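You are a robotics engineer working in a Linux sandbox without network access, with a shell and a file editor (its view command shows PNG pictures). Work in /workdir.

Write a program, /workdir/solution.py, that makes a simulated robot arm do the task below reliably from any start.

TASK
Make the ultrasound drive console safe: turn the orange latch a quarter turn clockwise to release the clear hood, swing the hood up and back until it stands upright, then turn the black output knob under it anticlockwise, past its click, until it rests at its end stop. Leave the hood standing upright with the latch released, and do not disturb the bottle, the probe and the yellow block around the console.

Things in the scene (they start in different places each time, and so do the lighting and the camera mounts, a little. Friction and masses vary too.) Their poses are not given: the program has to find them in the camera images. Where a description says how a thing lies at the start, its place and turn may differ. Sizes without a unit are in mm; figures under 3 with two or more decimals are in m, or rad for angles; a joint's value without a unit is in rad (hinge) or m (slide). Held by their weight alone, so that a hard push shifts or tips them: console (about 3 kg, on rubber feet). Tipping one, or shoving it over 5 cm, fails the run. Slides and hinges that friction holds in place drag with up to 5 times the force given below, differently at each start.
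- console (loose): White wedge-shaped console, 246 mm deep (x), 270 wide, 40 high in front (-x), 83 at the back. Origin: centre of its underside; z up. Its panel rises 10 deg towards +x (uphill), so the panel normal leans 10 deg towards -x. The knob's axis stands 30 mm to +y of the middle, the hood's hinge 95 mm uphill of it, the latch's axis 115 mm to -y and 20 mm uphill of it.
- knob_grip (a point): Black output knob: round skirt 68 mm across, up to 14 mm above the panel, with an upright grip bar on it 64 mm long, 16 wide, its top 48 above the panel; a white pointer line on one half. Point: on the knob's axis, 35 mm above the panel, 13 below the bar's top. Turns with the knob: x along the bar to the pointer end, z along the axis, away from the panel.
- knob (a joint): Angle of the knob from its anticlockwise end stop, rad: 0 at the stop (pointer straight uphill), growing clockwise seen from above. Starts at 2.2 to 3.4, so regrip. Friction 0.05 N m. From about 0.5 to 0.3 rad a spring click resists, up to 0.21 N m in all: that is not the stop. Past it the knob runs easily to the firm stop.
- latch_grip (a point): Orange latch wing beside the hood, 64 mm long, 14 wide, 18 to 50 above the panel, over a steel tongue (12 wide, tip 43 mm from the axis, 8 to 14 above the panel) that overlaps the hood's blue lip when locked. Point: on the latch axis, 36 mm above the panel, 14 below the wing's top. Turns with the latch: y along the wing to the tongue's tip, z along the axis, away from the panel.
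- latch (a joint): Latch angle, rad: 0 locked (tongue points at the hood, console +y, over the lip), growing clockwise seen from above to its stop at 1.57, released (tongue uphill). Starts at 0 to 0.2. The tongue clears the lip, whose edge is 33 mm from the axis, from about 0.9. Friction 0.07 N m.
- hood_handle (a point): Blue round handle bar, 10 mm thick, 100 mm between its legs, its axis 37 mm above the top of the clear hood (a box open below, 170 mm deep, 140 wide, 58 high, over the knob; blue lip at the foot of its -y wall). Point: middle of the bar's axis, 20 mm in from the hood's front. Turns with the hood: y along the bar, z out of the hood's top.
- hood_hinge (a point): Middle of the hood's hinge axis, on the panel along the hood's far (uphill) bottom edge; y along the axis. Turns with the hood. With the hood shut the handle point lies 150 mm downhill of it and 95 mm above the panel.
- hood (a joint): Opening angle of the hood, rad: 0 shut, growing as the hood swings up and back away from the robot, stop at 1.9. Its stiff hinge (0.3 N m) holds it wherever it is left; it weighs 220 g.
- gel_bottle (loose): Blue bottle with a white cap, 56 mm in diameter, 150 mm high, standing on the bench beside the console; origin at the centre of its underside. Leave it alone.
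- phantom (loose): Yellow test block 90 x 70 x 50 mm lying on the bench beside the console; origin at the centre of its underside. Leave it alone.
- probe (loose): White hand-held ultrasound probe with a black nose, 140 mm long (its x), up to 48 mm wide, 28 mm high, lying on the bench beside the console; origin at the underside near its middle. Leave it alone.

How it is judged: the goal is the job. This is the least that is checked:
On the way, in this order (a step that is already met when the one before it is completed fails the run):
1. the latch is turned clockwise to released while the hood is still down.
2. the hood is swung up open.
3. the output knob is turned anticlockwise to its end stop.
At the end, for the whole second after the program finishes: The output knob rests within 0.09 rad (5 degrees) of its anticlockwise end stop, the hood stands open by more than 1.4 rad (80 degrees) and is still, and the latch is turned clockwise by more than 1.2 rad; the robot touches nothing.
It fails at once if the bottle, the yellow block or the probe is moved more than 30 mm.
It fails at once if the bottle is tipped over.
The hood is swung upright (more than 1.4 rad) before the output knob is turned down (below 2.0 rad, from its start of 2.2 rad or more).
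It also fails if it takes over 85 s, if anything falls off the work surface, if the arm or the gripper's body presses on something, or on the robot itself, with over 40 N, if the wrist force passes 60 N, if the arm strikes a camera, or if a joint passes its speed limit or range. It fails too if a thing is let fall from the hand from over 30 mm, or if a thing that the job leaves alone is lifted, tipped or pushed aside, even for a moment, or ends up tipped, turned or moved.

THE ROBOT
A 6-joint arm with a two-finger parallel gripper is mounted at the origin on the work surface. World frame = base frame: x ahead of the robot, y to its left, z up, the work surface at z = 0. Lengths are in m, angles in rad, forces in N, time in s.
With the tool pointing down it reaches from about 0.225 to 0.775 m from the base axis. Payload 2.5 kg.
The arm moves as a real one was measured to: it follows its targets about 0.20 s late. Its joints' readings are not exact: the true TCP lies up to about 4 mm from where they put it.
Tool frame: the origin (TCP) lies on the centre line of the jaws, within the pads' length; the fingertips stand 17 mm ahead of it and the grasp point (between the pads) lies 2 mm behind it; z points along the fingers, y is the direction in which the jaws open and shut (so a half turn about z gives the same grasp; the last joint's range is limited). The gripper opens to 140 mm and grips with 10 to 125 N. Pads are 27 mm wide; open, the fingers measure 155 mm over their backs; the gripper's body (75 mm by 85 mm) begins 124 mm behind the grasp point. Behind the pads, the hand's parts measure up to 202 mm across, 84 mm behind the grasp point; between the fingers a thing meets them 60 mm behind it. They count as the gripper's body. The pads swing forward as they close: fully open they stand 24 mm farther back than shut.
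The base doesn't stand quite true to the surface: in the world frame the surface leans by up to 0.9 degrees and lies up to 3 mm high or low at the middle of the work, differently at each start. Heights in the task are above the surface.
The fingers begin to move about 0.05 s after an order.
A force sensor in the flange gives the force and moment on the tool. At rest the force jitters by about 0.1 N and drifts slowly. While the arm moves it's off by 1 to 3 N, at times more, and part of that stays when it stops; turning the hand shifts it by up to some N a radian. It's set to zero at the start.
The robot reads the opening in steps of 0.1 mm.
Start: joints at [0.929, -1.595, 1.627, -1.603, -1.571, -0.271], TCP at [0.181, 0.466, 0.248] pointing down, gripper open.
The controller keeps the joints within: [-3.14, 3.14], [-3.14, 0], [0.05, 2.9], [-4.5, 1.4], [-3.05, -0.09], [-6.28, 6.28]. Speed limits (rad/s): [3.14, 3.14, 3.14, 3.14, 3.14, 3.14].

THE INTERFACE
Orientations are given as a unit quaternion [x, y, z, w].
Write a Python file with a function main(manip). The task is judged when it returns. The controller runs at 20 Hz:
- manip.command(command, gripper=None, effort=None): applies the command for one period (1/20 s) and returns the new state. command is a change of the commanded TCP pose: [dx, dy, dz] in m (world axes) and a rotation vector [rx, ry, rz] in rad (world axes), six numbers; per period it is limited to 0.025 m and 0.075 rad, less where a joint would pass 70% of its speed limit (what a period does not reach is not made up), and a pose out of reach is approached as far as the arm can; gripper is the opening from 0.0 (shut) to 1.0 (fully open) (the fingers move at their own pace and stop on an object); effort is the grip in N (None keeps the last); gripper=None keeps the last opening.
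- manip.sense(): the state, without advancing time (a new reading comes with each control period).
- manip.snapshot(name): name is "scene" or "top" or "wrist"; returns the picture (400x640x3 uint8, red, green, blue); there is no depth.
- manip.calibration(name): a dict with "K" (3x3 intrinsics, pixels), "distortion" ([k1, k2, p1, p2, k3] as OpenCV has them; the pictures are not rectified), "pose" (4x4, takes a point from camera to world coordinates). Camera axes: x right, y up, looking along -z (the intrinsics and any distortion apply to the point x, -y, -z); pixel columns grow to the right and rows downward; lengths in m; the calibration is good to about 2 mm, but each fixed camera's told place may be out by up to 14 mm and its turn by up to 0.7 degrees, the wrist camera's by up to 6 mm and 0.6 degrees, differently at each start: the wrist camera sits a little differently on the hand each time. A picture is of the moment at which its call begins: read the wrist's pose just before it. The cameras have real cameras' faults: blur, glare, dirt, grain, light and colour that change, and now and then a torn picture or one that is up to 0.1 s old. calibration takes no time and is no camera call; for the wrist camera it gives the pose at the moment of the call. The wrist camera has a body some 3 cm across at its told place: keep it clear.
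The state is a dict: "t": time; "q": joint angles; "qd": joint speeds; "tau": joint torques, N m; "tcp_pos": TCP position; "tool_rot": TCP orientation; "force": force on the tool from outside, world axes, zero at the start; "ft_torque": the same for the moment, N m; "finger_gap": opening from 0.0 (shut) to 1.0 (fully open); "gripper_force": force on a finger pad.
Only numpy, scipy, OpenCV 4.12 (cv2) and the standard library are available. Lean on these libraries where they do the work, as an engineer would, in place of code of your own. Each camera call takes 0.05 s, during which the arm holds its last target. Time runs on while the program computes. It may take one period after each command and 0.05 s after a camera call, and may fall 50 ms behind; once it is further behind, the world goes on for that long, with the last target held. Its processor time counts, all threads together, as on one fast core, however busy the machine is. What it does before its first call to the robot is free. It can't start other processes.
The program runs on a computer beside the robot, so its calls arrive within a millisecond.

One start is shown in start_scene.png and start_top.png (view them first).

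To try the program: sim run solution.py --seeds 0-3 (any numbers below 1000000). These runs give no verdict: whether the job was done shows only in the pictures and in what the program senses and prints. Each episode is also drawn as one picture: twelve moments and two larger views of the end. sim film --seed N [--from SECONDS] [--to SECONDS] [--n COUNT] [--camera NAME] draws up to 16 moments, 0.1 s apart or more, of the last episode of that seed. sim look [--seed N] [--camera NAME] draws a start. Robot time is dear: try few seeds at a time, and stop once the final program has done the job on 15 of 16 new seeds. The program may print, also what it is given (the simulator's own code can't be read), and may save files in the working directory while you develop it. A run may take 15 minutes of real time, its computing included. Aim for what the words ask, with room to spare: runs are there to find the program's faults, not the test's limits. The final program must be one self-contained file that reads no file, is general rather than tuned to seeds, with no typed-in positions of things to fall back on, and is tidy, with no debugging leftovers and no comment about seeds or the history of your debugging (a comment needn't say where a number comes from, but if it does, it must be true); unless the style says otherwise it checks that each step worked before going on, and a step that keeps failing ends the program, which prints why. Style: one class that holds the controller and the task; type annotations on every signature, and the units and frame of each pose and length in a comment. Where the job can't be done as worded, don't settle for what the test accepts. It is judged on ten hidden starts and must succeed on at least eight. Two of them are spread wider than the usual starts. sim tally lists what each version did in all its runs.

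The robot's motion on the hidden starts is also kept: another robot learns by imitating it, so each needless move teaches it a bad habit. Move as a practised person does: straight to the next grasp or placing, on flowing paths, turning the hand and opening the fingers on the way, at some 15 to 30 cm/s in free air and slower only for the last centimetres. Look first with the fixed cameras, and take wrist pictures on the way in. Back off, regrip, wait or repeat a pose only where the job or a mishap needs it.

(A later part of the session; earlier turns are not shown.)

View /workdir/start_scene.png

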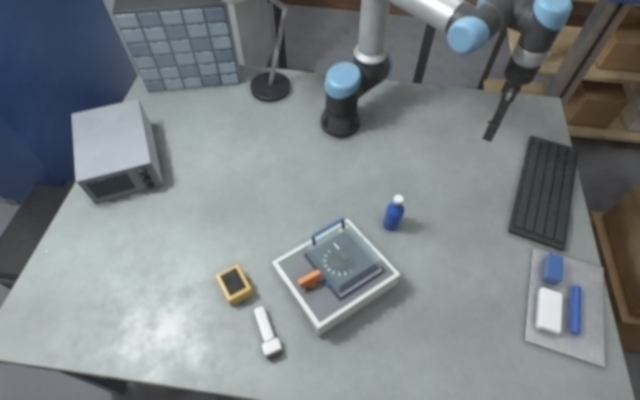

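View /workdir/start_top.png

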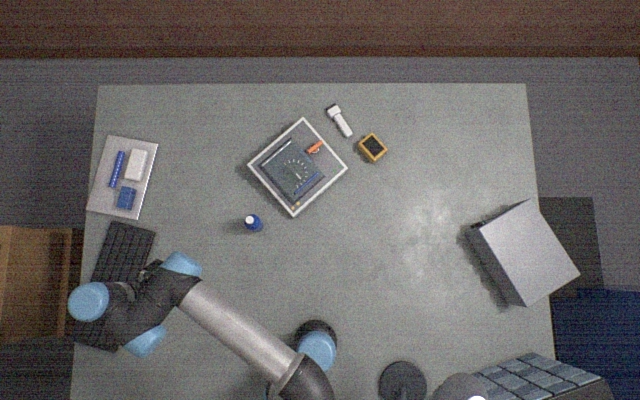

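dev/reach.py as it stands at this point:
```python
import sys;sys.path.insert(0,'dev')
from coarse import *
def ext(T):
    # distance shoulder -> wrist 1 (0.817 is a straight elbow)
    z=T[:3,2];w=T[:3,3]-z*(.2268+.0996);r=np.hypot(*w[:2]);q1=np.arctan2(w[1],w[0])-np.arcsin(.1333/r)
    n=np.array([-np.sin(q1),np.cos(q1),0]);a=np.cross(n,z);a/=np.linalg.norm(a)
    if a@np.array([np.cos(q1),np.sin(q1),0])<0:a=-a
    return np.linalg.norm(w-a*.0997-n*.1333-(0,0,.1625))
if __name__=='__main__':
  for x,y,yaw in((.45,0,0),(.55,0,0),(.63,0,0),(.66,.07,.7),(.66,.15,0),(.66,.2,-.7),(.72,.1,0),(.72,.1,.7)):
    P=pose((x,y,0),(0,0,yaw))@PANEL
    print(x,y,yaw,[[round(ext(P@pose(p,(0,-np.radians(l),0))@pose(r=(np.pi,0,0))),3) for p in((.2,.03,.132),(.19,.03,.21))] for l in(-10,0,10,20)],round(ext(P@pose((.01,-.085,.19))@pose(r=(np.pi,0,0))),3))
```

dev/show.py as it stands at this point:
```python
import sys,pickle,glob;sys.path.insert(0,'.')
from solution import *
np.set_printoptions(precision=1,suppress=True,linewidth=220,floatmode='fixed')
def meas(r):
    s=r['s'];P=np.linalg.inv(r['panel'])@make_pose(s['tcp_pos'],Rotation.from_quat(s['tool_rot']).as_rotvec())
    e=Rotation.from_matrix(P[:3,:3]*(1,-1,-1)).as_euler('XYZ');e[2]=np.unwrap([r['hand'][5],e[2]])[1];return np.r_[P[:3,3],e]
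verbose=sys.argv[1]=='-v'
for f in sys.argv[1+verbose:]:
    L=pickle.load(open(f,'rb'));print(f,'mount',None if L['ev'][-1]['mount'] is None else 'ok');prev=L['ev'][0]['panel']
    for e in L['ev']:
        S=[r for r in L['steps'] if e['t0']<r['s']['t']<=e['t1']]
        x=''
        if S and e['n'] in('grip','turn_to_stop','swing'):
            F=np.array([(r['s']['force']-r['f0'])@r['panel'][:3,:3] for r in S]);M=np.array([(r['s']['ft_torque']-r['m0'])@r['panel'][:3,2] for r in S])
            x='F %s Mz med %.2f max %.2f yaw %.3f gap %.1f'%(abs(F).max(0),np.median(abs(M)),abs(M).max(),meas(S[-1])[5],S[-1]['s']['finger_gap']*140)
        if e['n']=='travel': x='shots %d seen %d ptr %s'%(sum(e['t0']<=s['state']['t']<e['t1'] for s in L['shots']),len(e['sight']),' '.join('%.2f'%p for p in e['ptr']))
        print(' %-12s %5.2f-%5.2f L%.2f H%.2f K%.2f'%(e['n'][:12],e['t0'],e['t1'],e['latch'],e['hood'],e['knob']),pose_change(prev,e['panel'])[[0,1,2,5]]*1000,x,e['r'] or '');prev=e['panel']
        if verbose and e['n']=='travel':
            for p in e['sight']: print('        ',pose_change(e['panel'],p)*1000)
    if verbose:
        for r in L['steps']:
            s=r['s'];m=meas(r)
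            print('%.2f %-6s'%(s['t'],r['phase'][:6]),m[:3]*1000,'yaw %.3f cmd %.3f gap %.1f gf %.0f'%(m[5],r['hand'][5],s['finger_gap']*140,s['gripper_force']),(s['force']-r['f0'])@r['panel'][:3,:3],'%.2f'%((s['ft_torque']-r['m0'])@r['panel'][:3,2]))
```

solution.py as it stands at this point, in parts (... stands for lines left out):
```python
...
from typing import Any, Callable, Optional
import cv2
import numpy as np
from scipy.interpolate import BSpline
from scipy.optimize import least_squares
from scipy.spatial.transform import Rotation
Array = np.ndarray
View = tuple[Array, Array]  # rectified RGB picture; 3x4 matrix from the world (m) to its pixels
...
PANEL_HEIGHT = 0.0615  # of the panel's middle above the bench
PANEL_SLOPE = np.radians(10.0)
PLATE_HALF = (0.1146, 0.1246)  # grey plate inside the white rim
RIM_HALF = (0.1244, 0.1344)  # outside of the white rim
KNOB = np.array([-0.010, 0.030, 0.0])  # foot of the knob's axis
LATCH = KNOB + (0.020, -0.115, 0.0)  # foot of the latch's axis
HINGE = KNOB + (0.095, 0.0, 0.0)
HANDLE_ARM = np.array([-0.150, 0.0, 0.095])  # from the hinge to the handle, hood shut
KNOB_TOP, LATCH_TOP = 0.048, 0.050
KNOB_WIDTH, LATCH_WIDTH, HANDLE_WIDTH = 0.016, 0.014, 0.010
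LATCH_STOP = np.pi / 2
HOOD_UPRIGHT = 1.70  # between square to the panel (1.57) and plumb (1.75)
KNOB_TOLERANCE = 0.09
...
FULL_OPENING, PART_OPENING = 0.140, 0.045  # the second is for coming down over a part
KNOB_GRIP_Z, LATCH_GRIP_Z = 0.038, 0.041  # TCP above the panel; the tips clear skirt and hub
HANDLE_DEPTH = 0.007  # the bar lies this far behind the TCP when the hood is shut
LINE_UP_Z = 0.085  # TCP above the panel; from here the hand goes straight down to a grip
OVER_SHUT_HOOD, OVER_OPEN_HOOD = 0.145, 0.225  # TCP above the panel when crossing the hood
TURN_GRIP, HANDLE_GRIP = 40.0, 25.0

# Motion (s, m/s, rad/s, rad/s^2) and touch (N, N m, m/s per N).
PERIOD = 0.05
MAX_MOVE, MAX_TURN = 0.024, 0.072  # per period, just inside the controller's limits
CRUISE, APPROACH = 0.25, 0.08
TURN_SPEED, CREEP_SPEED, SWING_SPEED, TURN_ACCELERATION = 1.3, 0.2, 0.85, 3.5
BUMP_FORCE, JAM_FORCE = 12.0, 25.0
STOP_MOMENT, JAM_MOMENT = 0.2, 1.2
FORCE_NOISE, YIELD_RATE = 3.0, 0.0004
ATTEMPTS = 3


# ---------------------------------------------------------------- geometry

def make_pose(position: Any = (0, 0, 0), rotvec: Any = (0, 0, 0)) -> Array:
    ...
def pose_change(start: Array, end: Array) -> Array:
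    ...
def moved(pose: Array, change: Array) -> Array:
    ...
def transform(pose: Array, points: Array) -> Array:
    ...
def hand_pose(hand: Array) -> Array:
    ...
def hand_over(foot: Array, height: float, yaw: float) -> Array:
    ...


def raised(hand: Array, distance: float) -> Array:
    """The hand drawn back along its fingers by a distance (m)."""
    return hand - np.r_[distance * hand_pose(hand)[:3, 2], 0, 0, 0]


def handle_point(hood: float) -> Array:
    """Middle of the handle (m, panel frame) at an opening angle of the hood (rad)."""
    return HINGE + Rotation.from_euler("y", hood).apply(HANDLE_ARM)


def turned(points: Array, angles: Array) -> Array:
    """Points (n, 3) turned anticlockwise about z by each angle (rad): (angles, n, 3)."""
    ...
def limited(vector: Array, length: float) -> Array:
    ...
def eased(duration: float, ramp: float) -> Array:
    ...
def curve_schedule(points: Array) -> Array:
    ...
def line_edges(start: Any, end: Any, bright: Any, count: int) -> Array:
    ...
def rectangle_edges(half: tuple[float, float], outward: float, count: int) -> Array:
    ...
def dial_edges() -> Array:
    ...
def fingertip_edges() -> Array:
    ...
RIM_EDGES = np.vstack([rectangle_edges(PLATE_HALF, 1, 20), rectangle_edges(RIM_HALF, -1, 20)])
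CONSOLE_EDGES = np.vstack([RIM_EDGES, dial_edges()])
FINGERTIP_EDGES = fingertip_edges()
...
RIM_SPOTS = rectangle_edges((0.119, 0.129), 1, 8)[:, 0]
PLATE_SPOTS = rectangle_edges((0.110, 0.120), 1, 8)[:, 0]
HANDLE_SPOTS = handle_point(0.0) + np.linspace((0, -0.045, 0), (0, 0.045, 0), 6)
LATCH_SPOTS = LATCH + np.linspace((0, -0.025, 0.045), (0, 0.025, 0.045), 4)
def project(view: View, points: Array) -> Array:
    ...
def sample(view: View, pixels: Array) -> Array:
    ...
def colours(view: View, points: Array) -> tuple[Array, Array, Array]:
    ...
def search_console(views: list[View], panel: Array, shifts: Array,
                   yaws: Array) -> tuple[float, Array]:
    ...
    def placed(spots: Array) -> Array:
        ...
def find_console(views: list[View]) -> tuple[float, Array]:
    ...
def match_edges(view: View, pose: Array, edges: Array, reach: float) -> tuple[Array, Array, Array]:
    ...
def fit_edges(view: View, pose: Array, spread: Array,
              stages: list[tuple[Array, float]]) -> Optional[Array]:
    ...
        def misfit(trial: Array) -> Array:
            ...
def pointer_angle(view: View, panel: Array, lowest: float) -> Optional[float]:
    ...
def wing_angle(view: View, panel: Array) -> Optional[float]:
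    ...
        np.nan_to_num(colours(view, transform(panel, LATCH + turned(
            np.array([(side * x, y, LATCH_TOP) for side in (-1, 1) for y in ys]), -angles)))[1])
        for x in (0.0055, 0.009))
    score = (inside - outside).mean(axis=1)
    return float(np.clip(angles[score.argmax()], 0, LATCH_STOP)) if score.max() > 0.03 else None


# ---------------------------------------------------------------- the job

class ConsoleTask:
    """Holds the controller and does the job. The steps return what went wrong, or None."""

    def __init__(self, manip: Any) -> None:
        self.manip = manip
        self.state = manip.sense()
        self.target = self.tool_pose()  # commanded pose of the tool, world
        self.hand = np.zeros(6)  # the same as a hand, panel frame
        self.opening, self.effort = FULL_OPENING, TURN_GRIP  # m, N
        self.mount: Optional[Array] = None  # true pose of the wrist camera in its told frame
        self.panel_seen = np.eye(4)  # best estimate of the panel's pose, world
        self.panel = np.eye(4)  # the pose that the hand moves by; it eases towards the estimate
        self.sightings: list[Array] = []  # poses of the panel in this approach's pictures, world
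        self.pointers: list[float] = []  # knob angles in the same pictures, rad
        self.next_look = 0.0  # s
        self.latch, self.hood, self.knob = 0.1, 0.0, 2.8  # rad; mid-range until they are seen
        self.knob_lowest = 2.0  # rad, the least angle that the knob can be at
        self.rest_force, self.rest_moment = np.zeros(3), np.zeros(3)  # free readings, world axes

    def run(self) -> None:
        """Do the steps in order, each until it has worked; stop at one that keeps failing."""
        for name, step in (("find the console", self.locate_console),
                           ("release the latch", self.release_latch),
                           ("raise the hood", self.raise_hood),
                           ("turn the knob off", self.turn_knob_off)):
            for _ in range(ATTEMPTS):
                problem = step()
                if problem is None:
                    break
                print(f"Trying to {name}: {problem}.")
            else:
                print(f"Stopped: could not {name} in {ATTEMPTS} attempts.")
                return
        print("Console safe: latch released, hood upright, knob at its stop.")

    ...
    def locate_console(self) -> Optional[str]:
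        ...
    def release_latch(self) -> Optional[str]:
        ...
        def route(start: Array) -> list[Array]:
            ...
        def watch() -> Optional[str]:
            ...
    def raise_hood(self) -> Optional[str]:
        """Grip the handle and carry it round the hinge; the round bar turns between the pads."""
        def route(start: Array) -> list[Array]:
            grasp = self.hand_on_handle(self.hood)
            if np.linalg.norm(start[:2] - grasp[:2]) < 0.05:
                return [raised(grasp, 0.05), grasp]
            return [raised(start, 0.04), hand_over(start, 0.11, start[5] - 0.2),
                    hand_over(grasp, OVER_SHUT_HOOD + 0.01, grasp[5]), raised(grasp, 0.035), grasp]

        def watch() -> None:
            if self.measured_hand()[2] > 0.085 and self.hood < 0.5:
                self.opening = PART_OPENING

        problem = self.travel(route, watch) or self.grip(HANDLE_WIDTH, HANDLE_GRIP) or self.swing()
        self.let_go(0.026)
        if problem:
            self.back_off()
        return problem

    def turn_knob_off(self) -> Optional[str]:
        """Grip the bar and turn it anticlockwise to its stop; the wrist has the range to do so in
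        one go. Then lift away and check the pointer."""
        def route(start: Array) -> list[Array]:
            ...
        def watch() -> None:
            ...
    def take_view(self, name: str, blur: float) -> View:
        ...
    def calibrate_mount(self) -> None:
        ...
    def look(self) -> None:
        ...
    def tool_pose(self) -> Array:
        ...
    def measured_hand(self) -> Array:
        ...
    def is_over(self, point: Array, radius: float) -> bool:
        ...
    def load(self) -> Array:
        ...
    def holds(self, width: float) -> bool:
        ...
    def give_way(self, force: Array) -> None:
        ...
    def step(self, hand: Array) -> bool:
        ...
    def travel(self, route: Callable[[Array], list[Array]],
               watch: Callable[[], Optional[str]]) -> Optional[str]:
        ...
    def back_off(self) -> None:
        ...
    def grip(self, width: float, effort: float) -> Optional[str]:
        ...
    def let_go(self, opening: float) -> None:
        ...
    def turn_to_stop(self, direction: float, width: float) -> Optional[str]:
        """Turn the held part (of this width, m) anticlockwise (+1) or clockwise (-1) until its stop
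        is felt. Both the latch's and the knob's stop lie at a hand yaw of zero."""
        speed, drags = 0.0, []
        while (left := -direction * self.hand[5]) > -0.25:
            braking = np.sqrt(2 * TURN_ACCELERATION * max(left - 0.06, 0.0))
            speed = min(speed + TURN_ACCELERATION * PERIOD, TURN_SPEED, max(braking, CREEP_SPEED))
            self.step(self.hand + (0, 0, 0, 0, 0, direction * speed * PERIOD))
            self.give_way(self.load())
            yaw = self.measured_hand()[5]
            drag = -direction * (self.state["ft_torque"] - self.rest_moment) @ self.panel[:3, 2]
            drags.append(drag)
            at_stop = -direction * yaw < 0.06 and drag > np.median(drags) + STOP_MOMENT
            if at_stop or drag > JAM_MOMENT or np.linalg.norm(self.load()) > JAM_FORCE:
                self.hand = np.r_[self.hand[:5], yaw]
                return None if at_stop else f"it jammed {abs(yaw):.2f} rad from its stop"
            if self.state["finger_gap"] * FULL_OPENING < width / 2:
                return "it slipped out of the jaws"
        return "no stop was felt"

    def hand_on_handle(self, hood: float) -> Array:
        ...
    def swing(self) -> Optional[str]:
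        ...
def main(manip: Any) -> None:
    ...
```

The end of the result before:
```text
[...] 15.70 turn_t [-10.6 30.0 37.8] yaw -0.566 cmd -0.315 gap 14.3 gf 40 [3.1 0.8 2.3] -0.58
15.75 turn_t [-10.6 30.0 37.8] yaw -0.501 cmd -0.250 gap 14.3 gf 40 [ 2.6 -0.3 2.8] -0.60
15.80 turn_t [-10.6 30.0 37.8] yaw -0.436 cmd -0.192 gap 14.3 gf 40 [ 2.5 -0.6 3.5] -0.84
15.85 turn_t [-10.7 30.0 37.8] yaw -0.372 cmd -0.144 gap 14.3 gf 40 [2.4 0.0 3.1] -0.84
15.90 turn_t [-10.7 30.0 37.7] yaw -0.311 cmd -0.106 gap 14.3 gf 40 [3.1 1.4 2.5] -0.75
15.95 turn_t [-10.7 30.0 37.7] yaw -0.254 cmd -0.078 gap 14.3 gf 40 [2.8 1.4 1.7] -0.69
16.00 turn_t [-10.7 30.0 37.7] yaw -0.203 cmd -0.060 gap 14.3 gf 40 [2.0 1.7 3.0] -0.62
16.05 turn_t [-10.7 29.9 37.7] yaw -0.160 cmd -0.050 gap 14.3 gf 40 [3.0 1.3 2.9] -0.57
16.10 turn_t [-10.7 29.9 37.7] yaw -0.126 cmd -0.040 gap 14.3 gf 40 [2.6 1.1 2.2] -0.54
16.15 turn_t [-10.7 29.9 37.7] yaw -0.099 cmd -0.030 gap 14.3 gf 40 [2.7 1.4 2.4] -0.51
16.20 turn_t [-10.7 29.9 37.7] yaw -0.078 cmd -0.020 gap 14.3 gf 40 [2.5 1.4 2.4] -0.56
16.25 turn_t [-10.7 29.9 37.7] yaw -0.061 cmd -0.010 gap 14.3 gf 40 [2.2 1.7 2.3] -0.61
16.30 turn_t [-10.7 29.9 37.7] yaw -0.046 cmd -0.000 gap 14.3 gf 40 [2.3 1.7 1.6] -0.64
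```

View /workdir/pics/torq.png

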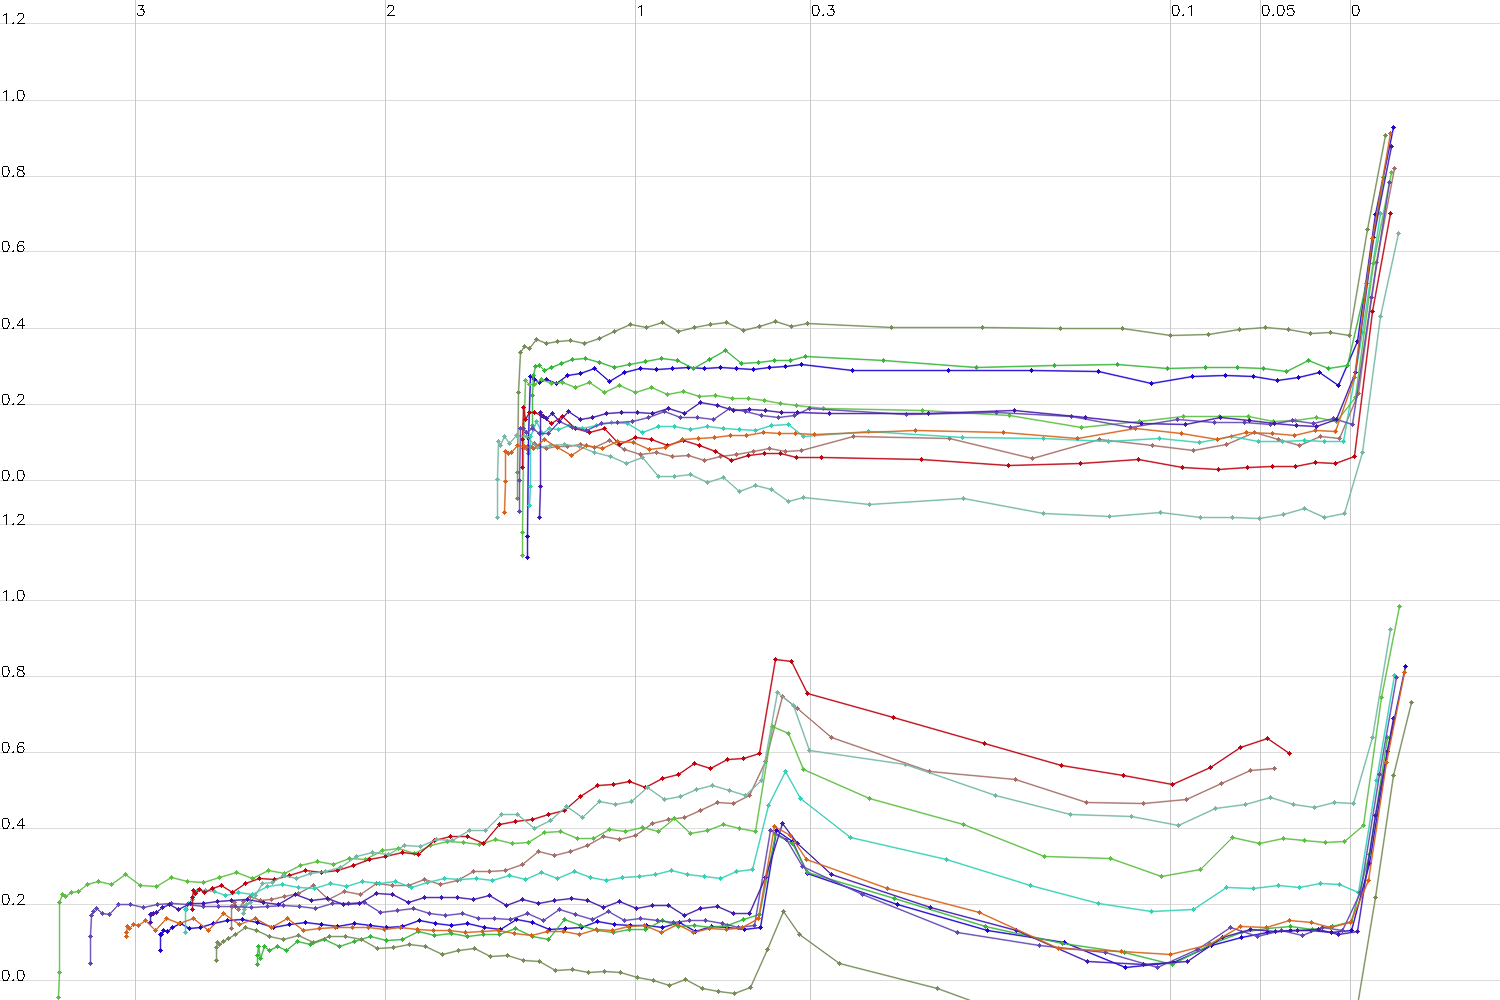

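```bash
cd /workdir; python3 - <<'E'
s=open('solution.py').read()
def rep(a,b,n=1):
    global s
    assert s.count(a)==n,a
    s=s.replace(a,b)
rep('''        is felt. Both the latch's and the knob's stop lie at a hand yaw of zero."""
        speed, drags = 0.0, []''','''        is felt. Both the latch's and the knob's stop lie at a hand yaw of zero. The sensor drifts
        as the hand turns, so what counts is a sudden rise of the drag (N m), not its level."""
        speed, drags = 0.0, [0.0] * 10''')
rep('''            drags.append(drag)
            at_stop = -direction * yaw < 0.06 and drag > np.median(drags) + STOP_MOMENT
            if at_stop or drag > JAM_MOMENT or np.linalg.norm(self.load()) > JAM_FORCE:
                self.hand = np.r_[self.hand[:5], yaw]
                return None if at_stop else f"it jammed {abs(yaw):.2f} rad from its stop"
''','''            at_stop = -direction * yaw < 0.06 and drag - drags[-3] > STOP_MOMENT
            jammed = drag - drags[-10] > JAM_MOMENT or np.linalg.norm(self.load()) > JAM_FORCE
            drags.append(drag)
            if at_stop or jammed:
                self.hand = np.r_[self.hand[:5], yaw]
                return None if at_stop else f"it jammed {abs(yaw):.2f} rad from its stop"
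''')
rep("STOP_MOMENT, JAM_MOMENT = 0.2, 1.2","STOP_MOMENT, JAM_MOMENT = 0.22, 0.8")
open('solution.py','w').write(s)
E
cat solution.py > dev/tip.py; cat >> dev/tip.py <<'E'

def main(manip):
    T=ConsoleTask(manip);shots=[];sw=T.swing;st=T.step;n=[0]
    def step(h):
        r=st(h);n[0]+=1
        if n[0]%5==1:
            tool=T.tool_pose();shots.append((T.hood,T.load(),tool,T.take_view('wrist',.7),T.panel.copy()))
        return r
    def swing():
        T.step=step;r=sw();T.step=st;return r
    T.swing=swing;T.run()
    np.set_printoptions(precision=1,suppress=True)
    for h,F,tool,v,P in shots:
        c=v[0][:int(project(v,transform(tool,np.array([.017,0,.017])))[1])],v[1]
        _,p=search_console([c],P,.003*np.arange(-5,6),np.zeros(1))
        p=fit_edges(c,p,np.array([.005,.005,.008,.02,.02,.03]),[(RIM_EDGES,7),(CONSOLE_EDGES,3),(CONSOLE_EDGES,2)])
        print('%.2f'%h,F,None if p is None else pose_change(shots[0][4],p)*1000)
E
cat solution.py > dev/fault.py; cat >> dev/fault.py <<'E'

def main(manip):
    T=ConsoleTask(manip);st=T.step;lk=T.look;done=set();tr=T.travel;tt=T.turn_to_stop;ph=['']
    def look():
        if 'blind' in done: lk()
    def travel(*a):
        r=tr(*a);done.add('blind');print('%.1f travel'%T.state['t'],r,'L%.2f H%.2f K%.2f'%(T.latch,T.hood,T.knob));return r
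    def turn(d,w):
        ph[0]='latch' if d<0 else 'knob'
        try: return tt(d,w)
        except KeyError: return 'injected'
        finally: ph[0]=''
    def step(h):
        if ph[0] and ph[0] not in done and abs(h[5])<.8: done.add(ph[0]);raise KeyError
        if .9<T.hood and 'hood' not in done: done.add('hood');T.opening=.03
        return st(h)
    T.look,T.travel,T.turn_to_stop,T.step=look,travel,turn,step
    T.run();print('L%.2f H%.2f K%.2f'%(T.latch,T.hood,T.knob))
E
sim run dev/tip.py --seeds 107; sim run dev/fault.py --seeds 105
```

```text
seed 107: ran (20.07 s, 0.07 s of it while the program computed)
  peaks (forces smoothed over 0.04 s; joint_speed as a share of its limit): {'wrist_N': 14.62, 'joint_speed': 0.44}
  printed:
    Console safe: latch released, hood upright, knob at its stop.
    0.00 [4.6 0.8 1.2] [ 0.3  0.6 -0.5  2.9  6.5 -2.3]
    0.01 [  3.7  -2.9 -12.2] [ 0.4  0.6 -0.2  3.   7.7 -0.9]
    0.10 [-6.5 -1.3 -6.5] [ 0.6  0.5 -0.1  2.3  5.7 -0.8]
    0.29 [-14.8  -0.6   3. ] [ 0.8  0.2  0.1  2.4  4.  -0. ]
    0.50 [-10.9  -1.6   0.7] [ 0.8 -0.1 -0.   1.2  5.7 -0.6]
    0.71 [-9.8 -3.1  1.6] [ 0.7 -0.3  0.3  0.5  3.4  0.8]
    0.93 [-9.  -2.8  4.3] [ 0.9 -0.5  0.9  5.7  1.6  0.4]
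    1.14 [-7.1 -1.5  5.5] [ 0.8 -0.7  0.9  4.2 -1.1  2.5]
    1.36 [-7.8 -2.7  6. ] [ 1.3 -0.8  1.4  6.2 -0.3  0.7]
    1.56 [-3.9 -2.5  7. ] [ 1.5 -0.8  1.3  5.2  0.7  0.2]
    1.67 [-4.4 -2.6  5.6] [ 1.9 -0.7  1.9  4.4 -1.3 -0.8]
seed 107 drawn, picture: /workdir/pics/film_29_107.png
1 run
seed 105: stopped at 16.33 s: the force at the wrist passed 60 N (16.33 s)
  peaks (forces smoothed over 0.04 s; joint_speed as a share of its limit): {'wrist_N': 61.21, 'joint_speed': 0.5}
  printed:
    2.9 travel the wrist camera does not show the console L0.10 H0.00 K2.80
    4.0 travel None L0.11 H0.00 K2.79
    Trying to release the latch: the wrist camera does not show the console.
    5.2 travel None L0.12 H0.00 K2.78
    7.3 travel None L0.59 H0.00 K2.79
    Trying to release the latch: injected.
    8.3 travel None L0.59 H0.00 K2.78
    12.4 travel None L1.57 H0.00 K2.78
    15.4 travel None L1.57 H0.96 K2.77
    Trying to raise the hood: the handle slipped out of the jaws.
    16.3 travel the hand met something on the way L1.57 H0.96 K2.77
seed 105 drawn, picture: /workdir/pics/film_30_105.png
1 run
```

```bash
cd /workdir; python3 - <<'E'
s=open('solution.py').read()
def rep(a,b,n=1):
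    global s
    assert s.count(a)==n,a
    s=s.replace(a,b)
rep('''

# ---------------------------------------------------------------- the job''','''

def handle_angle(view: View, panel: Array) -> Optional[float]:
    """Hood angle (rad) from its blue handle seen from above, or None if it does not show."""
    angles = np.arange(-0.1, 2.0, 0.005)
    bar = np.linspace((0, -0.045, 0), (0, 0.045, 0), 12)
    middle, before, after = (
        colours(view, transform(panel, handle_point(angles + shift)[:, None] + bar))[2]
        for shift in (0.0, -0.08, 0.08))
    score = np.nan_to_num(middle - np.maximum(before, after)).mean(axis=1)
    if score.max() < 0.08:
        return None
    crest = (score > 0.5 * score.max()) & (np.abs(angles - angles[score.argmax()]) < 0.1)
    return max(0.0, float(angles[crest].mean()))


# ---------------------------------------------------------------- the job''')
rep('''def handle_point(hood: float) -> Array:
    """Middle of the handle (m, panel frame) at an opening angle of the hood (rad)."""''','''def handle_point(hood: float | Array) -> Array:
    """Middle of the handle (m, panel frame) at one or more opening angles of the hood (rad)."""''')
rep('''        problem = self.travel(route, watch) or self.grip(HANDLE_WIDTH, HANDLE_GRIP) or self.swing()
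        self.let_go(0.026)
        if problem:
''','''        if self.handle_lost:
            seen = handle_angle(self.take_view("wrist", 0.7), self.panel_seen)
            if seen is None:
                return "the handle is not in sight"
            self.hood = seen
        problem = self.travel(route, watch) or self.grip(HANDLE_WIDTH, HANDLE_GRIP) or self.swing()
        self.let_go(0.026)
        self.handle_lost = problem is not None
        if problem:
''')
rep('''        self.rest_force, self.rest_moment = np.zeros(3)''','''        self.handle_lost = False  # whether the hood's angle has to be seen anew
        self.rest_force, self.rest_moment = np.zeros(3)''')
rep('''        self.latch, self.hood, self.knob = 0.1, 0.0, 2.8  # rad; mid-range until they are seen
''','''        self.hood = 0.0  # rad; the locked hood is shut
        self.latch, self.knob = 0.1, 2.8  # rad; the hand sets out for mid-range until they are seen
''')
open('solution.py','w').write(s)
f=open('dev/fault.py').read();open('dev/fault.py','w').write(s+f[f.rindex('\ndef main'):])
E
sim run dev/fault.py --seeds 105
```

```text
seed 105: ran (29.0 s)
  peaks (forces smoothed over 0.04 s; joint_speed as a share of its limit): {'wrist_N': 12.75, 'joint_speed': 0.5}
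  printed:
    2.9 travel the wrist camera does not show the console L0.10 H0.00 K2.80
    4.0 travel None L0.11 H0.00 K2.79
    Trying to release the latch: the wrist camera does not show the console.
    5.2 travel None L0.12 H0.00 K2.78
    7.3 travel None L0.59 H0.00 K2.79
    Trying to release the latch: injected.
    8.3 travel None L0.59 H0.00 K2.78
    12.4 travel None L1.57 H0.00 K2.78
    15.4 travel None L1.57 H0.96 K2.77
    Trying to raise the hood: the handle slipped out of the jaws.
    16.4 travel None L1.57 H1.10 K2.77
    20.4 travel None L1.54 H1.68 K2.77
    23.6 travel None L1.55 H1.68 K1.02
    Trying to turn the knob off: injected.
    24.6 travel None L1.56 H1.68 K1.02
    27.7 travel None L1.56 H1.68 K-0.00
    Console safe: latch released, hood upright, knob at its stop.
    L1.56 H1.68 K-0.00
seed 105 drawn, picture: /workdir/pics/film_31_105.png
1 run
```

```bash
cd /workdir; python3 - <<'E'
s=open('solution.py').read()
a='''        print("Console safe: latch released, hood upright, knob at its stop.")'''
assert a in s
s=s.replace(a,'''        print(f"Console safe: latch {self.latch:.2f} rad, hood {self.hood:.2f} rad, "
              f"knob {self.knob:.2f} rad.")''')
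open('solution.py','w').write(s)
E
awk 'length>100{print FILENAME": "FNR": "length}' solution.py; sed -n '/^class/,$p' solution.py
cat > dev/kin.py <<'E'
import sys,pickle;sys.path.insert(0,'.');sys.path.insert(0,'dev')
from solution import *
from reach import ext
class M:
    def __init__(s): s.T=make_pose((.181,.466,.248),Rotation.from_quat([.8253,.5646,0,0]).as_rotvec());s.C=s.T.copy();s.t=0;s.g=1;s.log=[]
    def sense(s): return dict(t=s.t,tcp_pos=s.T[:3,3].copy(),tool_rot=Rotation.from_matrix(s.T[:3,:3]).as_quat(),force=np.zeros(3),ft_torque=np.zeros(3),finger_gap=s.g,gripper_force=0)
    def command(s,c,gripper,effort):
        s.T=moved(s.T,.27*pose_change(s.T,s.C));s.C[:3,3]+=c[:3];s.C[:3,:3]=Rotation.from_rotvec(c[3:]).as_matrix()@s.C[:3,:3];s.t+=.05;s.g+=np.clip(gripper-s.g,-.09,.09);s.log.append(dict(s=s.sense(),e=ext(s.T)));return s.sense()
for x,y,yaw,k in((.72,.1,0,2.2),(.70,-.25,-.4,3.4),(.70,.25,-.7,2.2),(.68,-.25,.7,3.4),(.42,.3,.7,2.2),(.42,-.3,-.7,3.4)):
    m=M();T=ConsoleTask(m);T.panel=T.panel_seen=make_pose((x,y,0),(0,0,yaw))@make_pose((0,0,PANEL_HEIGHT),(0,-PANEL_SLOPE,0));T.hand=T.measured_hand();T.mount=np.eye(4);T.sightings=[1];T.knob=k
    T.look=lambda:None;T.grip=lambda w,e:setattr(T,'opening',w);T.holds=lambda w:True;ev=[]
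    T.turn_to_stop=lambda *a,f=T.turn_to_stop:([T.step(T.hand*(1,1,1,1,1,.9)) for _ in range(70)] and None)
    tr=T.travel
    def travel(*a):
        t=m.t;r=tr(*a);ev.append(dict(n='travel',t0=t,t1=m.t,hood=T.hood,panel=T.panel));return r
    T.travel=travel;r=[T.release_latch(),T.raise_hood(),T.turn_knob_off()]
    print(x,y,yaw,r,'elbow stretch %.3f..%.3f of 0.817'%(min(l['e'] for l in m.log),max(l['e'] for l in m.log)))
    pickle.dump(dict(ev=ev,steps=m.log),open('/tmp/k_%.2f_%.2f.pkl'%(x,y),'wb'))
E
python3 dev/kin.py; python3 dev/clear.py /tmp/k_*
```

```text
solution.py: 263: 101
solution.py: 547: 101
class ConsoleTask:
    """Holds the controller and does the job. The steps return what went wrong, or None."""

    def __init__(self, manip: Any) -> None:
        self.manip = manip
        self.state = manip.sense()
        self.target = self.tool_pose()  # commanded pose of the tool, world
        self.hand = np.zeros(6)  # the same as a hand, panel frame
        self.opening, self.effort = FULL_OPENING, TURN_GRIP  # m, N
        self.mount: Optional[Array] = None  # true pose of the wrist camera in its told frame
        self.panel_seen = np.eye(4)  # best estimate of the panel's pose, world
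        self.panel = np.eye(4)  # the pose that the hand moves by; it eases towards the estimate
        self.sightings: list[Array] = []  # poses of the panel in this approach's pictures, world
        self.pointers: list[float] = []  # knob angles in the same pictures, rad
        self.next_look = 0.0  # s
        self.hood = 0.0  # rad; the locked hood is shut
        self.latch, self.knob = 0.1, 2.8  # rad; the hand sets out for mid-range until they are seen
        self.knob_lowest = 2.0  # rad, the least angle that the knob can be at
        self.handle_lost = False  # whether the hood's angle has to be seen anew
        self.rest_force, self.rest_moment = np.zeros(3), np.zeros(3)  # free readings, world axes

    def run(self) -> None:
        """Do the steps in order, each until it has worked; stop at one that keeps failing."""
        for name, step in (("find the console", self.locate_console),
                           ("release the latch", self.release_latch),
                           ("raise the hood", self.raise_hood),
                           ("turn the knob off", self.turn_knob_off)):
            for _ in range(ATTEMPTS):
                problem = step()
                if problem is None:
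                    break
                print(f"Trying to {name}: {problem}.")
            else:
                print(f"Stopped: could not {name} in {ATTEMPTS} attempts.")
                return
        print(f"Console safe: latch {self.latch:.2f} rad, hood {self.hood:.2f} rad, "
              f"knob {self.knob:.2f} rad.")

    # ------------------------------------------------------------ steps

    def locate_console(self) -> Optional[str]:
        """Find the panel with the fixed cameras, to about a centimetre."""
        score, panel = find_console([self.take_view(name, 1.2) for name in ("top", "scene")])
        if score < 0.35:
            return "the fixed cameras do not show it"
        self.panel = self.panel_seen = panel
        self.hand = self.measured_hand()
        self.calibrate_mount()
        return None

    def release_latch(self) -> Optional[str]:
        """Grip the wing and turn it clockwise to its stop."""
        def route(start: Array) -> list[Array]:
            yaw = LATCH_STOP - self.latch
            down = [hand_over(LATCH, z, yaw) for z in (LINE_UP_Z, LATCH_GRIP_Z)]
            over = hand_over(LATCH, OVER_SHUT_HOOD + 0.035, yaw)
            away = start[:3] - over[:3]
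            if np.linalg.norm(away[:2]) < 0.05:
                return down
            return [over + np.r_[limited(away / 2, 0.15), 0, 0, 0], over, *down]

        def watch() -> Optional[str]:
            if self.is_over(LATCH, 0.3):
                self.opening = PART_OPENING
            elif self.mount is None and self.opening == FULL_OPENING:
                self.calibrate_mount()
            if self.is_over(LATCH, 0.07):
                self.look()
            blind = self.hand[2] < LINE_UP_Z and not self.sightings
            return "the wrist camera does not show the console" if blind else None

        problem = self.travel(route, watch) or self.grip(LATCH_WIDTH, TURN_GRIP)
        if problem is None:
            problem = self.turn_to_stop(-1.0, LATCH_WIDTH)
            self.latch = float(np.clip(LATCH_STOP - self.measured_hand()[5], 0, LATCH_STOP))
        self.let_go(0.034)
        if problem:
            self.back_off()
        return problem

    def raise_hood(self) -> Optional[str]:
        """Grip the handle and carry it round the hinge; the round bar turns between the pads."""
        def route(start: Array) -> list[Array]:
            grasp = self.hand_on_handle(self.hood)
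            if np.linalg.norm(start[:2] - grasp[:2]) < 0.05:
                return [raised(grasp, 0.05), grasp]
            return [raised(start, 0.04), hand_over(start, 0.11, start[5] - 0.2),
                    hand_over(grasp, OVER_SHUT_HOOD + 0.01, grasp[5]), raised(grasp, 0.035), grasp]

        def watch() -> None:
            if self.measured_hand()[2] > 0.085 and self.hood < 0.5:
                self.opening = PART_OPENING

        if self.handle_lost:
            seen = handle_angle(self.take_view("wrist", 0.7), self.panel_seen)
            if seen is None:
                return "the handle is not in sight"
            self.hood = seen
        problem = self.travel(route, watch) or self.grip(HANDLE_WIDTH, HANDLE_GRIP) or self.swing()
        self.let_go(0.026)
        self.handle_lost = problem is not None
        if problem:
            self.back_off()
        return problem

    def turn_knob_off(self) -> Optional[str]:
        """Grip the bar and turn it anticlockwise to its stop; the wrist has the range to do so in
        one go. Then lift away and check the pointer."""
        def route(start: Array) -> list[Array]:
            down = [hand_over(KNOB, z, -self.knob) for z in (LINE_UP_Z, KNOB_GRIP_Z)]
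            if np.linalg.norm(start[:2] - KNOB[:2]) < 0.05:
                return [hand_over(KNOB, start[2], -self.knob), *down]
            clear = raised(start, OVER_OPEN_HOOD - start[2])
            over = hand_over(KNOB, OVER_OPEN_HOOD, -self.knob)
            return [raised(start, 0.05), clear, 0.25 * clear + 0.75 * over,
                    hand_over(KNOB, 0.18, -self.knob), *down]

        def watch() -> None:
            if self.is_over(KNOB, 0.08):
                self.opening = PART_OPENING
                self.look()

        self.sightings, self.pointers = [], []
        problem = self.travel(route, watch) or self.grip(KNOB_WIDTH, TURN_GRIP)
        if problem is None:
            problem = self.turn_to_stop(1.0, KNOB_WIDTH)
            self.knob, self.knob_lowest = -self.measured_hand()[5], -0.3
        self.let_go(PART_OPENING)
        self.back_off()
        if problem is None and self.knob > KNOB_TOLERANCE:
            problem = f"the pointer shows {self.knob:.2f} rad"
        return problem

    # ------------------------------------------------------------ seeing

    def take_view(self, name: str, blur: float) -> View:
        """A rectified, white-balanced picture, smoothed by `blur` pixels, and its projection."""
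        calibration = self.manip.calibration(name)
        picture = self.manip.snapshot(name)
        camera, intrinsics = np.asarray(calibration["pose"]), np.asarray(calibration["K"])
        if name == "wrist" and self.mount is not None:
            camera = camera @ self.mount
        picture = cv2.undistort(picture, intrinsics, np.asarray(calibration["distortion"]))
        cast = np.median(picture[:200:8, ::8], axis=(0, 1)) + 1.0
        picture = cv2.GaussianBlur(picture * np.float32(cast[1] / cast), (0, 0), blur)
        return picture, intrinsics @ np.diag([1, -1, -1]) @ np.linalg.inv(camera)[:3]

    def calibrate_mount(self) -> None:
        """Find how the wrist camera really sits from where it sees the open fingertips."""
        self.state = self.manip.sense()
        if self.state["t"] < self.next_look:
            return
        self.next_look = self.state["t"] + 0.3
        camera = np.asarray(self.manip.calibration("wrist")["pose"])
        tool_in_camera = np.linalg.inv(camera) @ self.tool_pose()
        edges = FINGERTIP_EDGES @ tool_in_camera[:3, :3].T
        edges[:, 0] += tool_in_camera[:3, 3]
        spread = np.repeat([0.003, 0.006], 3)
        seen = fit_edges(self.take_view("wrist", 0.7), camera, spread,
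                         [(edges, reach) for reach in (11, 4, 2)])
        if seen is not None:
            self.mount = np.linalg.inv(seen) @ camera

    def look(self) -> None:
        """Take a wrist picture in passing and refine the panel's pose and the parts' angles.
        Medians over the pictures keep a late or torn one from counting."""
        if self.state["t"] < self.next_look or self.measured_hand()[2] < 0.075:
            return
        self.next_look = self.state["t"] + 2.5 * PERIOD
        fingertip = transform(self.tool_pose(), np.array([0.017, 0.0, 0.017]))
        whole = self.take_view("wrist", 0.7)
        clear = whole[0][:int(project(whole, fingertip)[1])], whole[1]  # the part above the fingers
        _, panel = search_console([clear], self.panel_seen, 0.004 * np.arange(-8, 9),
                                  np.radians([-3.0, -1.5, 0.0, 1.5, 3.0]))
        spread = np.array([0.005, 0.005, 0.008, 0.008, 0.008, 0.03])
        panel = fit_edges(clear, panel, spread,
                          [(RIM_EDGES, 7), (CONSOLE_EDGES, 3), (CONSOLE_EDGES, 2)])
        if panel is None:
            return
        self.sightings.append(panel)
        changes = [pose_change(self.panel_seen, seen) for seen in self.sightings[-5:]]
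        self.panel_seen = moved(self.panel_seen, np.median(changes, axis=0))
        pointer = pointer_angle(whole, panel, self.knob_lowest)
        if pointer is not None:
            self.pointers.append(pointer)
            self.knob = float(np.median(self.pointers))
        wing = wing_angle(whole, panel)
        if wing is not None:
            self.latch = wing

    # ------------------------------------------------------------ feeling

    def tool_pose(self) -> Array:
        """Measured pose of the tool, world."""
        turn = Rotation.from_quat(self.state["tool_rot"])
        return make_pose(self.state["tcp_pos"], turn.as_rotvec())

    def measured_hand(self) -> Array:
        """Where the hand is now; its yaw counts whole turns as the commanded one does."""
        pose = np.linalg.inv(self.panel) @ self.tool_pose()
        roll, pitch, yaw = Rotation.from_matrix(pose[:3, :3] * (1, -1, -1)).as_euler("XYZ")
        return np.r_[pose[:3, 3], roll, pitch, np.unwrap([self.hand[5], yaw])[1]]

    def is_over(self, point: Array, radius: float) -> bool:
        """Whether the TCP is within a radius (m) of the panel's normal through a point."""
        return bool(np.linalg.norm(self.measured_hand()[:2] - point[:2]) < radius)

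    def load(self) -> Array:
        """Force of the held part on the hand (N, panel axes)."""
        return (self.state["force"] - self.rest_force) @ self.panel[:3, :3]

    def holds(self, width: float) -> bool:
        """Whether the jaws stand as they do on a part of this width (m)."""
        return abs(self.state["finger_gap"] * FULL_OPENING - width) < 0.005

    def give_way(self, force: Array) -> None:
        """Yield to a force (N, panel axes) that shows the console is not quite where it was seen."""
        excess = force - limited(force, FORCE_NOISE)
        shift = make_pose(limited(YIELD_RATE * excess, 0.01) * PERIOD)
        self.panel, self.panel_seen = self.panel @ shift, self.panel_seen @ shift

    # ------------------------------------------------------------ moving

    def step(self, hand: Array) -> bool:
        """Command the hand for one period; say whether the target came close to it."""
        self.hand = hand
        self.panel = moved(self.panel, 0.3 * pose_change(self.panel, self.panel_seen))
        change = pose_change(self.target, self.panel @ hand_pose(hand))
        move, turn = limited(change[:3], MAX_MOVE), limited(change[3:], MAX_TURN)
        axes = self.target[:3, :3]
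        self.target = moved(self.target, np.r_[move, turn])
        self.state = self.manip.command(np.r_[axes @ move, axes @ turn],
                                        gripper=self.opening / FULL_OPENING, effort=self.effort)
        return bool(np.linalg.norm(change[3:]) < 2 * MAX_TURN)

    def travel(self, route: Callable[[Array], list[Array]],
               watch: Callable[[], Optional[str]]) -> Optional[str]:
        """Move through free air on one smooth curve. `route` gives its control points (hands) from
        the hand it starts at; `watch` runs in each period: the curve follows what it finds, and
        ends if it names a problem."""
        start, rest = self.hand, self.state["force"]
        points = np.array([start, *route(start)])
        schedule = curve_schedule(points)
        index, then = 0.0, self.state["t"]
        while index < len(schedule) + 1.0 / PERIOD:
            points += 0.4 * (np.array([start, *route(start)]) - points)
            keeping_up = self.step(schedule[min(round(index), len(schedule) - 1)] @ points)
            if np.linalg.norm(self.state["force"] - rest) > BUMP_FORCE:
                self.step(self.measured_hand())
                return "the hand met something on the way"
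            rest = rest + 0.1 * (self.state["force"] - rest)  # the sensor drifts as the hand turns
            error = self.measured_hand() - points[-1]
            if np.linalg.norm(error[:3]) < 0.004 and np.linalg.norm(error[3:]) < 0.03:
                self.hand = points[-1]
                return None
            if problem := watch():
                return problem
            now = self.manip.sense()["t"]
            if keeping_up:  # a picture takes a period; the next command makes up for it
                index += min((now - then) / PERIOD, 2.0)
            then = now
        self.target, self.hand = self.tool_pose(), self.measured_hand()
        return "the arm does not reach the place"

    def back_off(self) -> None:
        """Draw the hand back along its fingers, taking a fresh look on the way."""
        self.sightings, self.pointers = [], []
        self.travel(lambda start: [raised(start, 0.09)], self.look)

    def grip(self, width: float, effort: float) -> Optional[str]:
        """Close the jaws gently on a part of this width (m) with this effort (N)."""
        self.rest_force, self.rest_moment = self.state["force"], self.state["ft_torque"]
        self.effort = effort
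        for _ in range(round(1.0 / PERIOD)):
            self.opening = max(0.0, self.opening - 0.008)
            self.step(self.hand)
            self.give_way(self.load())
            if self.state["gripper_force"] > 0.6 * effort and self.holds(width):
                self.opening = 0.0
                return None
        return f"the jaws closed to {1000 * FULL_OPENING * self.state['finger_gap']:.0f} mm"

    def let_go(self, opening: float) -> None:
        """Open the jaws to this width (m) and stay until they are nearly there."""
        self.opening = opening
        for _ in range(round(0.5 / PERIOD)):
            self.step(self.hand)
            if self.state["finger_gap"] * FULL_OPENING > opening - 0.008:
                return

    def turn_to_stop(self, direction: float, width: float) -> Optional[str]:
        """Turn the held part (of this width, m) anticlockwise (+1) or clockwise (-1) until its stop
        is felt. Both the latch's and the knob's stop lie at a hand yaw of zero. The sensor drifts
        as the hand turns, so what counts is a sudden rise of the drag (N m), not its level."""
        speed, drags = 0.0, [0.0] * 10
        while (left := -direction * self.hand[5]) > -0.25:
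            braking = np.sqrt(2 * TURN_ACCELERATION * max(left - 0.06, 0.0))
            speed = min(speed + TURN_ACCELERATION * PERIOD, TURN_SPEED, max(braking, CREEP_SPEED))
            self.step(self.hand + (0, 0, 0, 0, 0, direction * speed * PERIOD))
            self.give_way(self.load())
            yaw = self.measured_hand()[5]
            drag = -direction * (self.state["ft_torque"] - self.rest_moment) @ self.panel[:3, 2]
            at_stop = -direction * yaw < 0.06 and drag - drags[-3] > STOP_MOMENT
            jammed = drag - drags[-10] > JAM_MOMENT or np.linalg.norm(self.load()) > JAM_FORCE
            drags.append(drag)
            if at_stop or jammed:
                self.hand = np.r_[self.hand[:5], yaw]
                return None if at_stop else f"it jammed {abs(yaw):.2f} rad from its stop"
            if self.state["finger_gap"] * FULL_OPENING < width / 2:
                return "it slipped out of the jaws"
        return "no stop was felt"

    def hand_on_handle(self, hood: float) -> Array:
        """The hand that holds the handle at this hood angle (rad). Where the open hood's handle is
        near the end of the arm's reach, the hand leans towards the robot as the hood rises.
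        The turning bar rolls along the pad that pushes it, towards the tip."""
        reach = np.linalg.norm(transform(self.panel, handle_point(HOOD_UPRIGHT))[:2])
        lean = np.interp(reach, (0.75, 0.90), (0.0, 0.25)) * hood / HOOD_UPRIGHT
        rolled = HANDLE_WIDTH / 2 * (hood + lean)
        return raised(np.r_[handle_point(hood), 0.0, -lean, -np.pi / 2], rolled - HANDLE_DEPTH)

    def swing(self) -> Optional[str]:
        """Carry the held handle round the hinge until the hood stands upright."""
        first, sweep = self.hood, HOOD_UPRIGHT - self.hood
        progress = np.r_[eased(sweep / SWING_SPEED, 0.5), np.ones(round(1.0 / PERIOD))]
        for angle in first + sweep * progress:
            self.step(self.hand_on_handle(angle))
            if not self.holds(HANDLE_WIDTH):
                return "the handle slipped out of the jaws"
            bar = handle_point(angle) + self.measured_hand()[:3] - self.hand[:3]
            arm = (bar - HINGE) * (1, 0, 1)
            self.hood = float(np.arctan2(np.cross(HANDLE_ARM, arm)[1], HANDLE_ARM @ arm))
            load, along = self.load(), np.cross((0, 1, 0), arm) / np.linalg.norm(arm)
            if np.linalg.norm(load) > JAM_FORCE:
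                self.hand = self.measured_hand()
                return f"the hood jammed at {self.hood:.2f} rad"
            self.give_way(load - along * (load @ along))
            if self.hood > HOOD_UPRIGHT - 0.02:
                return None
        return f"the hood only came up to {self.hood:.2f} rad"


def main(manip: Any) -> None:
    """Entry point."""
    ConsoleTask(manip).run()
0.72 0.1 0 [None, None, None] elbow stretch 0.524..0.742 of 0.817
0.7 -0.25 -0.4 [None, None, None] elbow stretch 0.475..0.755 of 0.817
0.7 0.25 -0.7 [None, None, None] elbow stretch 0.557..0.785 of 0.817
0.68 -0.25 0.7 [None, None, None] elbow stretch 0.484..0.755 of 0.817
0.42 0.3 0.7 [None, None, None] elbow stretch 0.381..0.655 of 0.817
0.42 -0.3 -0.7 [None, None, None] elbow stretch 0.385..0.658 of 0.817
42_-0.30.pkl trav hood 27 bar 39 z 219 v 0.25 | trav hood 17 bar 14 z 999 v 0.16 | trav hood 12 bar 6 z 213 v 0.23 | trav hood 84 bar 183 z 999 v 0.14
.42_0.30.pkl trav hood 26 bar 39 z 229 v 0.25 | trav hood 17 bar 14 z 999 v 0.16 | trav hood 13 bar 6 z 213 v 0.24 | trav hood 84 bar 183 z 999 v 0.14
68_-0.25.pkl trav hood 26 bar 39 z 224 v 0.25 | trav hood 17 bar 14 z 999 v 0.16 | trav hood 10 bar 6 z 212 v 0.23 | trav hood 84 bar 183 z 999 v 0.14
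70_-0.25.pkl trav hood 27 bar 39 z 218 v 0.25 | trav hood 17 bar 14 z 999 v 0.16 | trav hood 4 bar 5 z 210 v 0.23 | trav hood 84 bar 183 z 999 v 0.14
.70_0.25.pkl trav hood 29 bar 39 z 219 v 0.25 | trav hood 17 bar 14 z 999 v 0.16 | trav hood 6 bar 6 z 211 v 0.24 | trav hood 84 bar 183 z 999 v 0.14
.72_0.10.pkl trav hood 27 bar 39 z 220 v 0.25 | trav hood 17 bar 14 z 999 v 0.16 | trav hood 5 bar 5 z 210 v 0.24 | trav hood 84 bar 183 z 999 v 0.14
```

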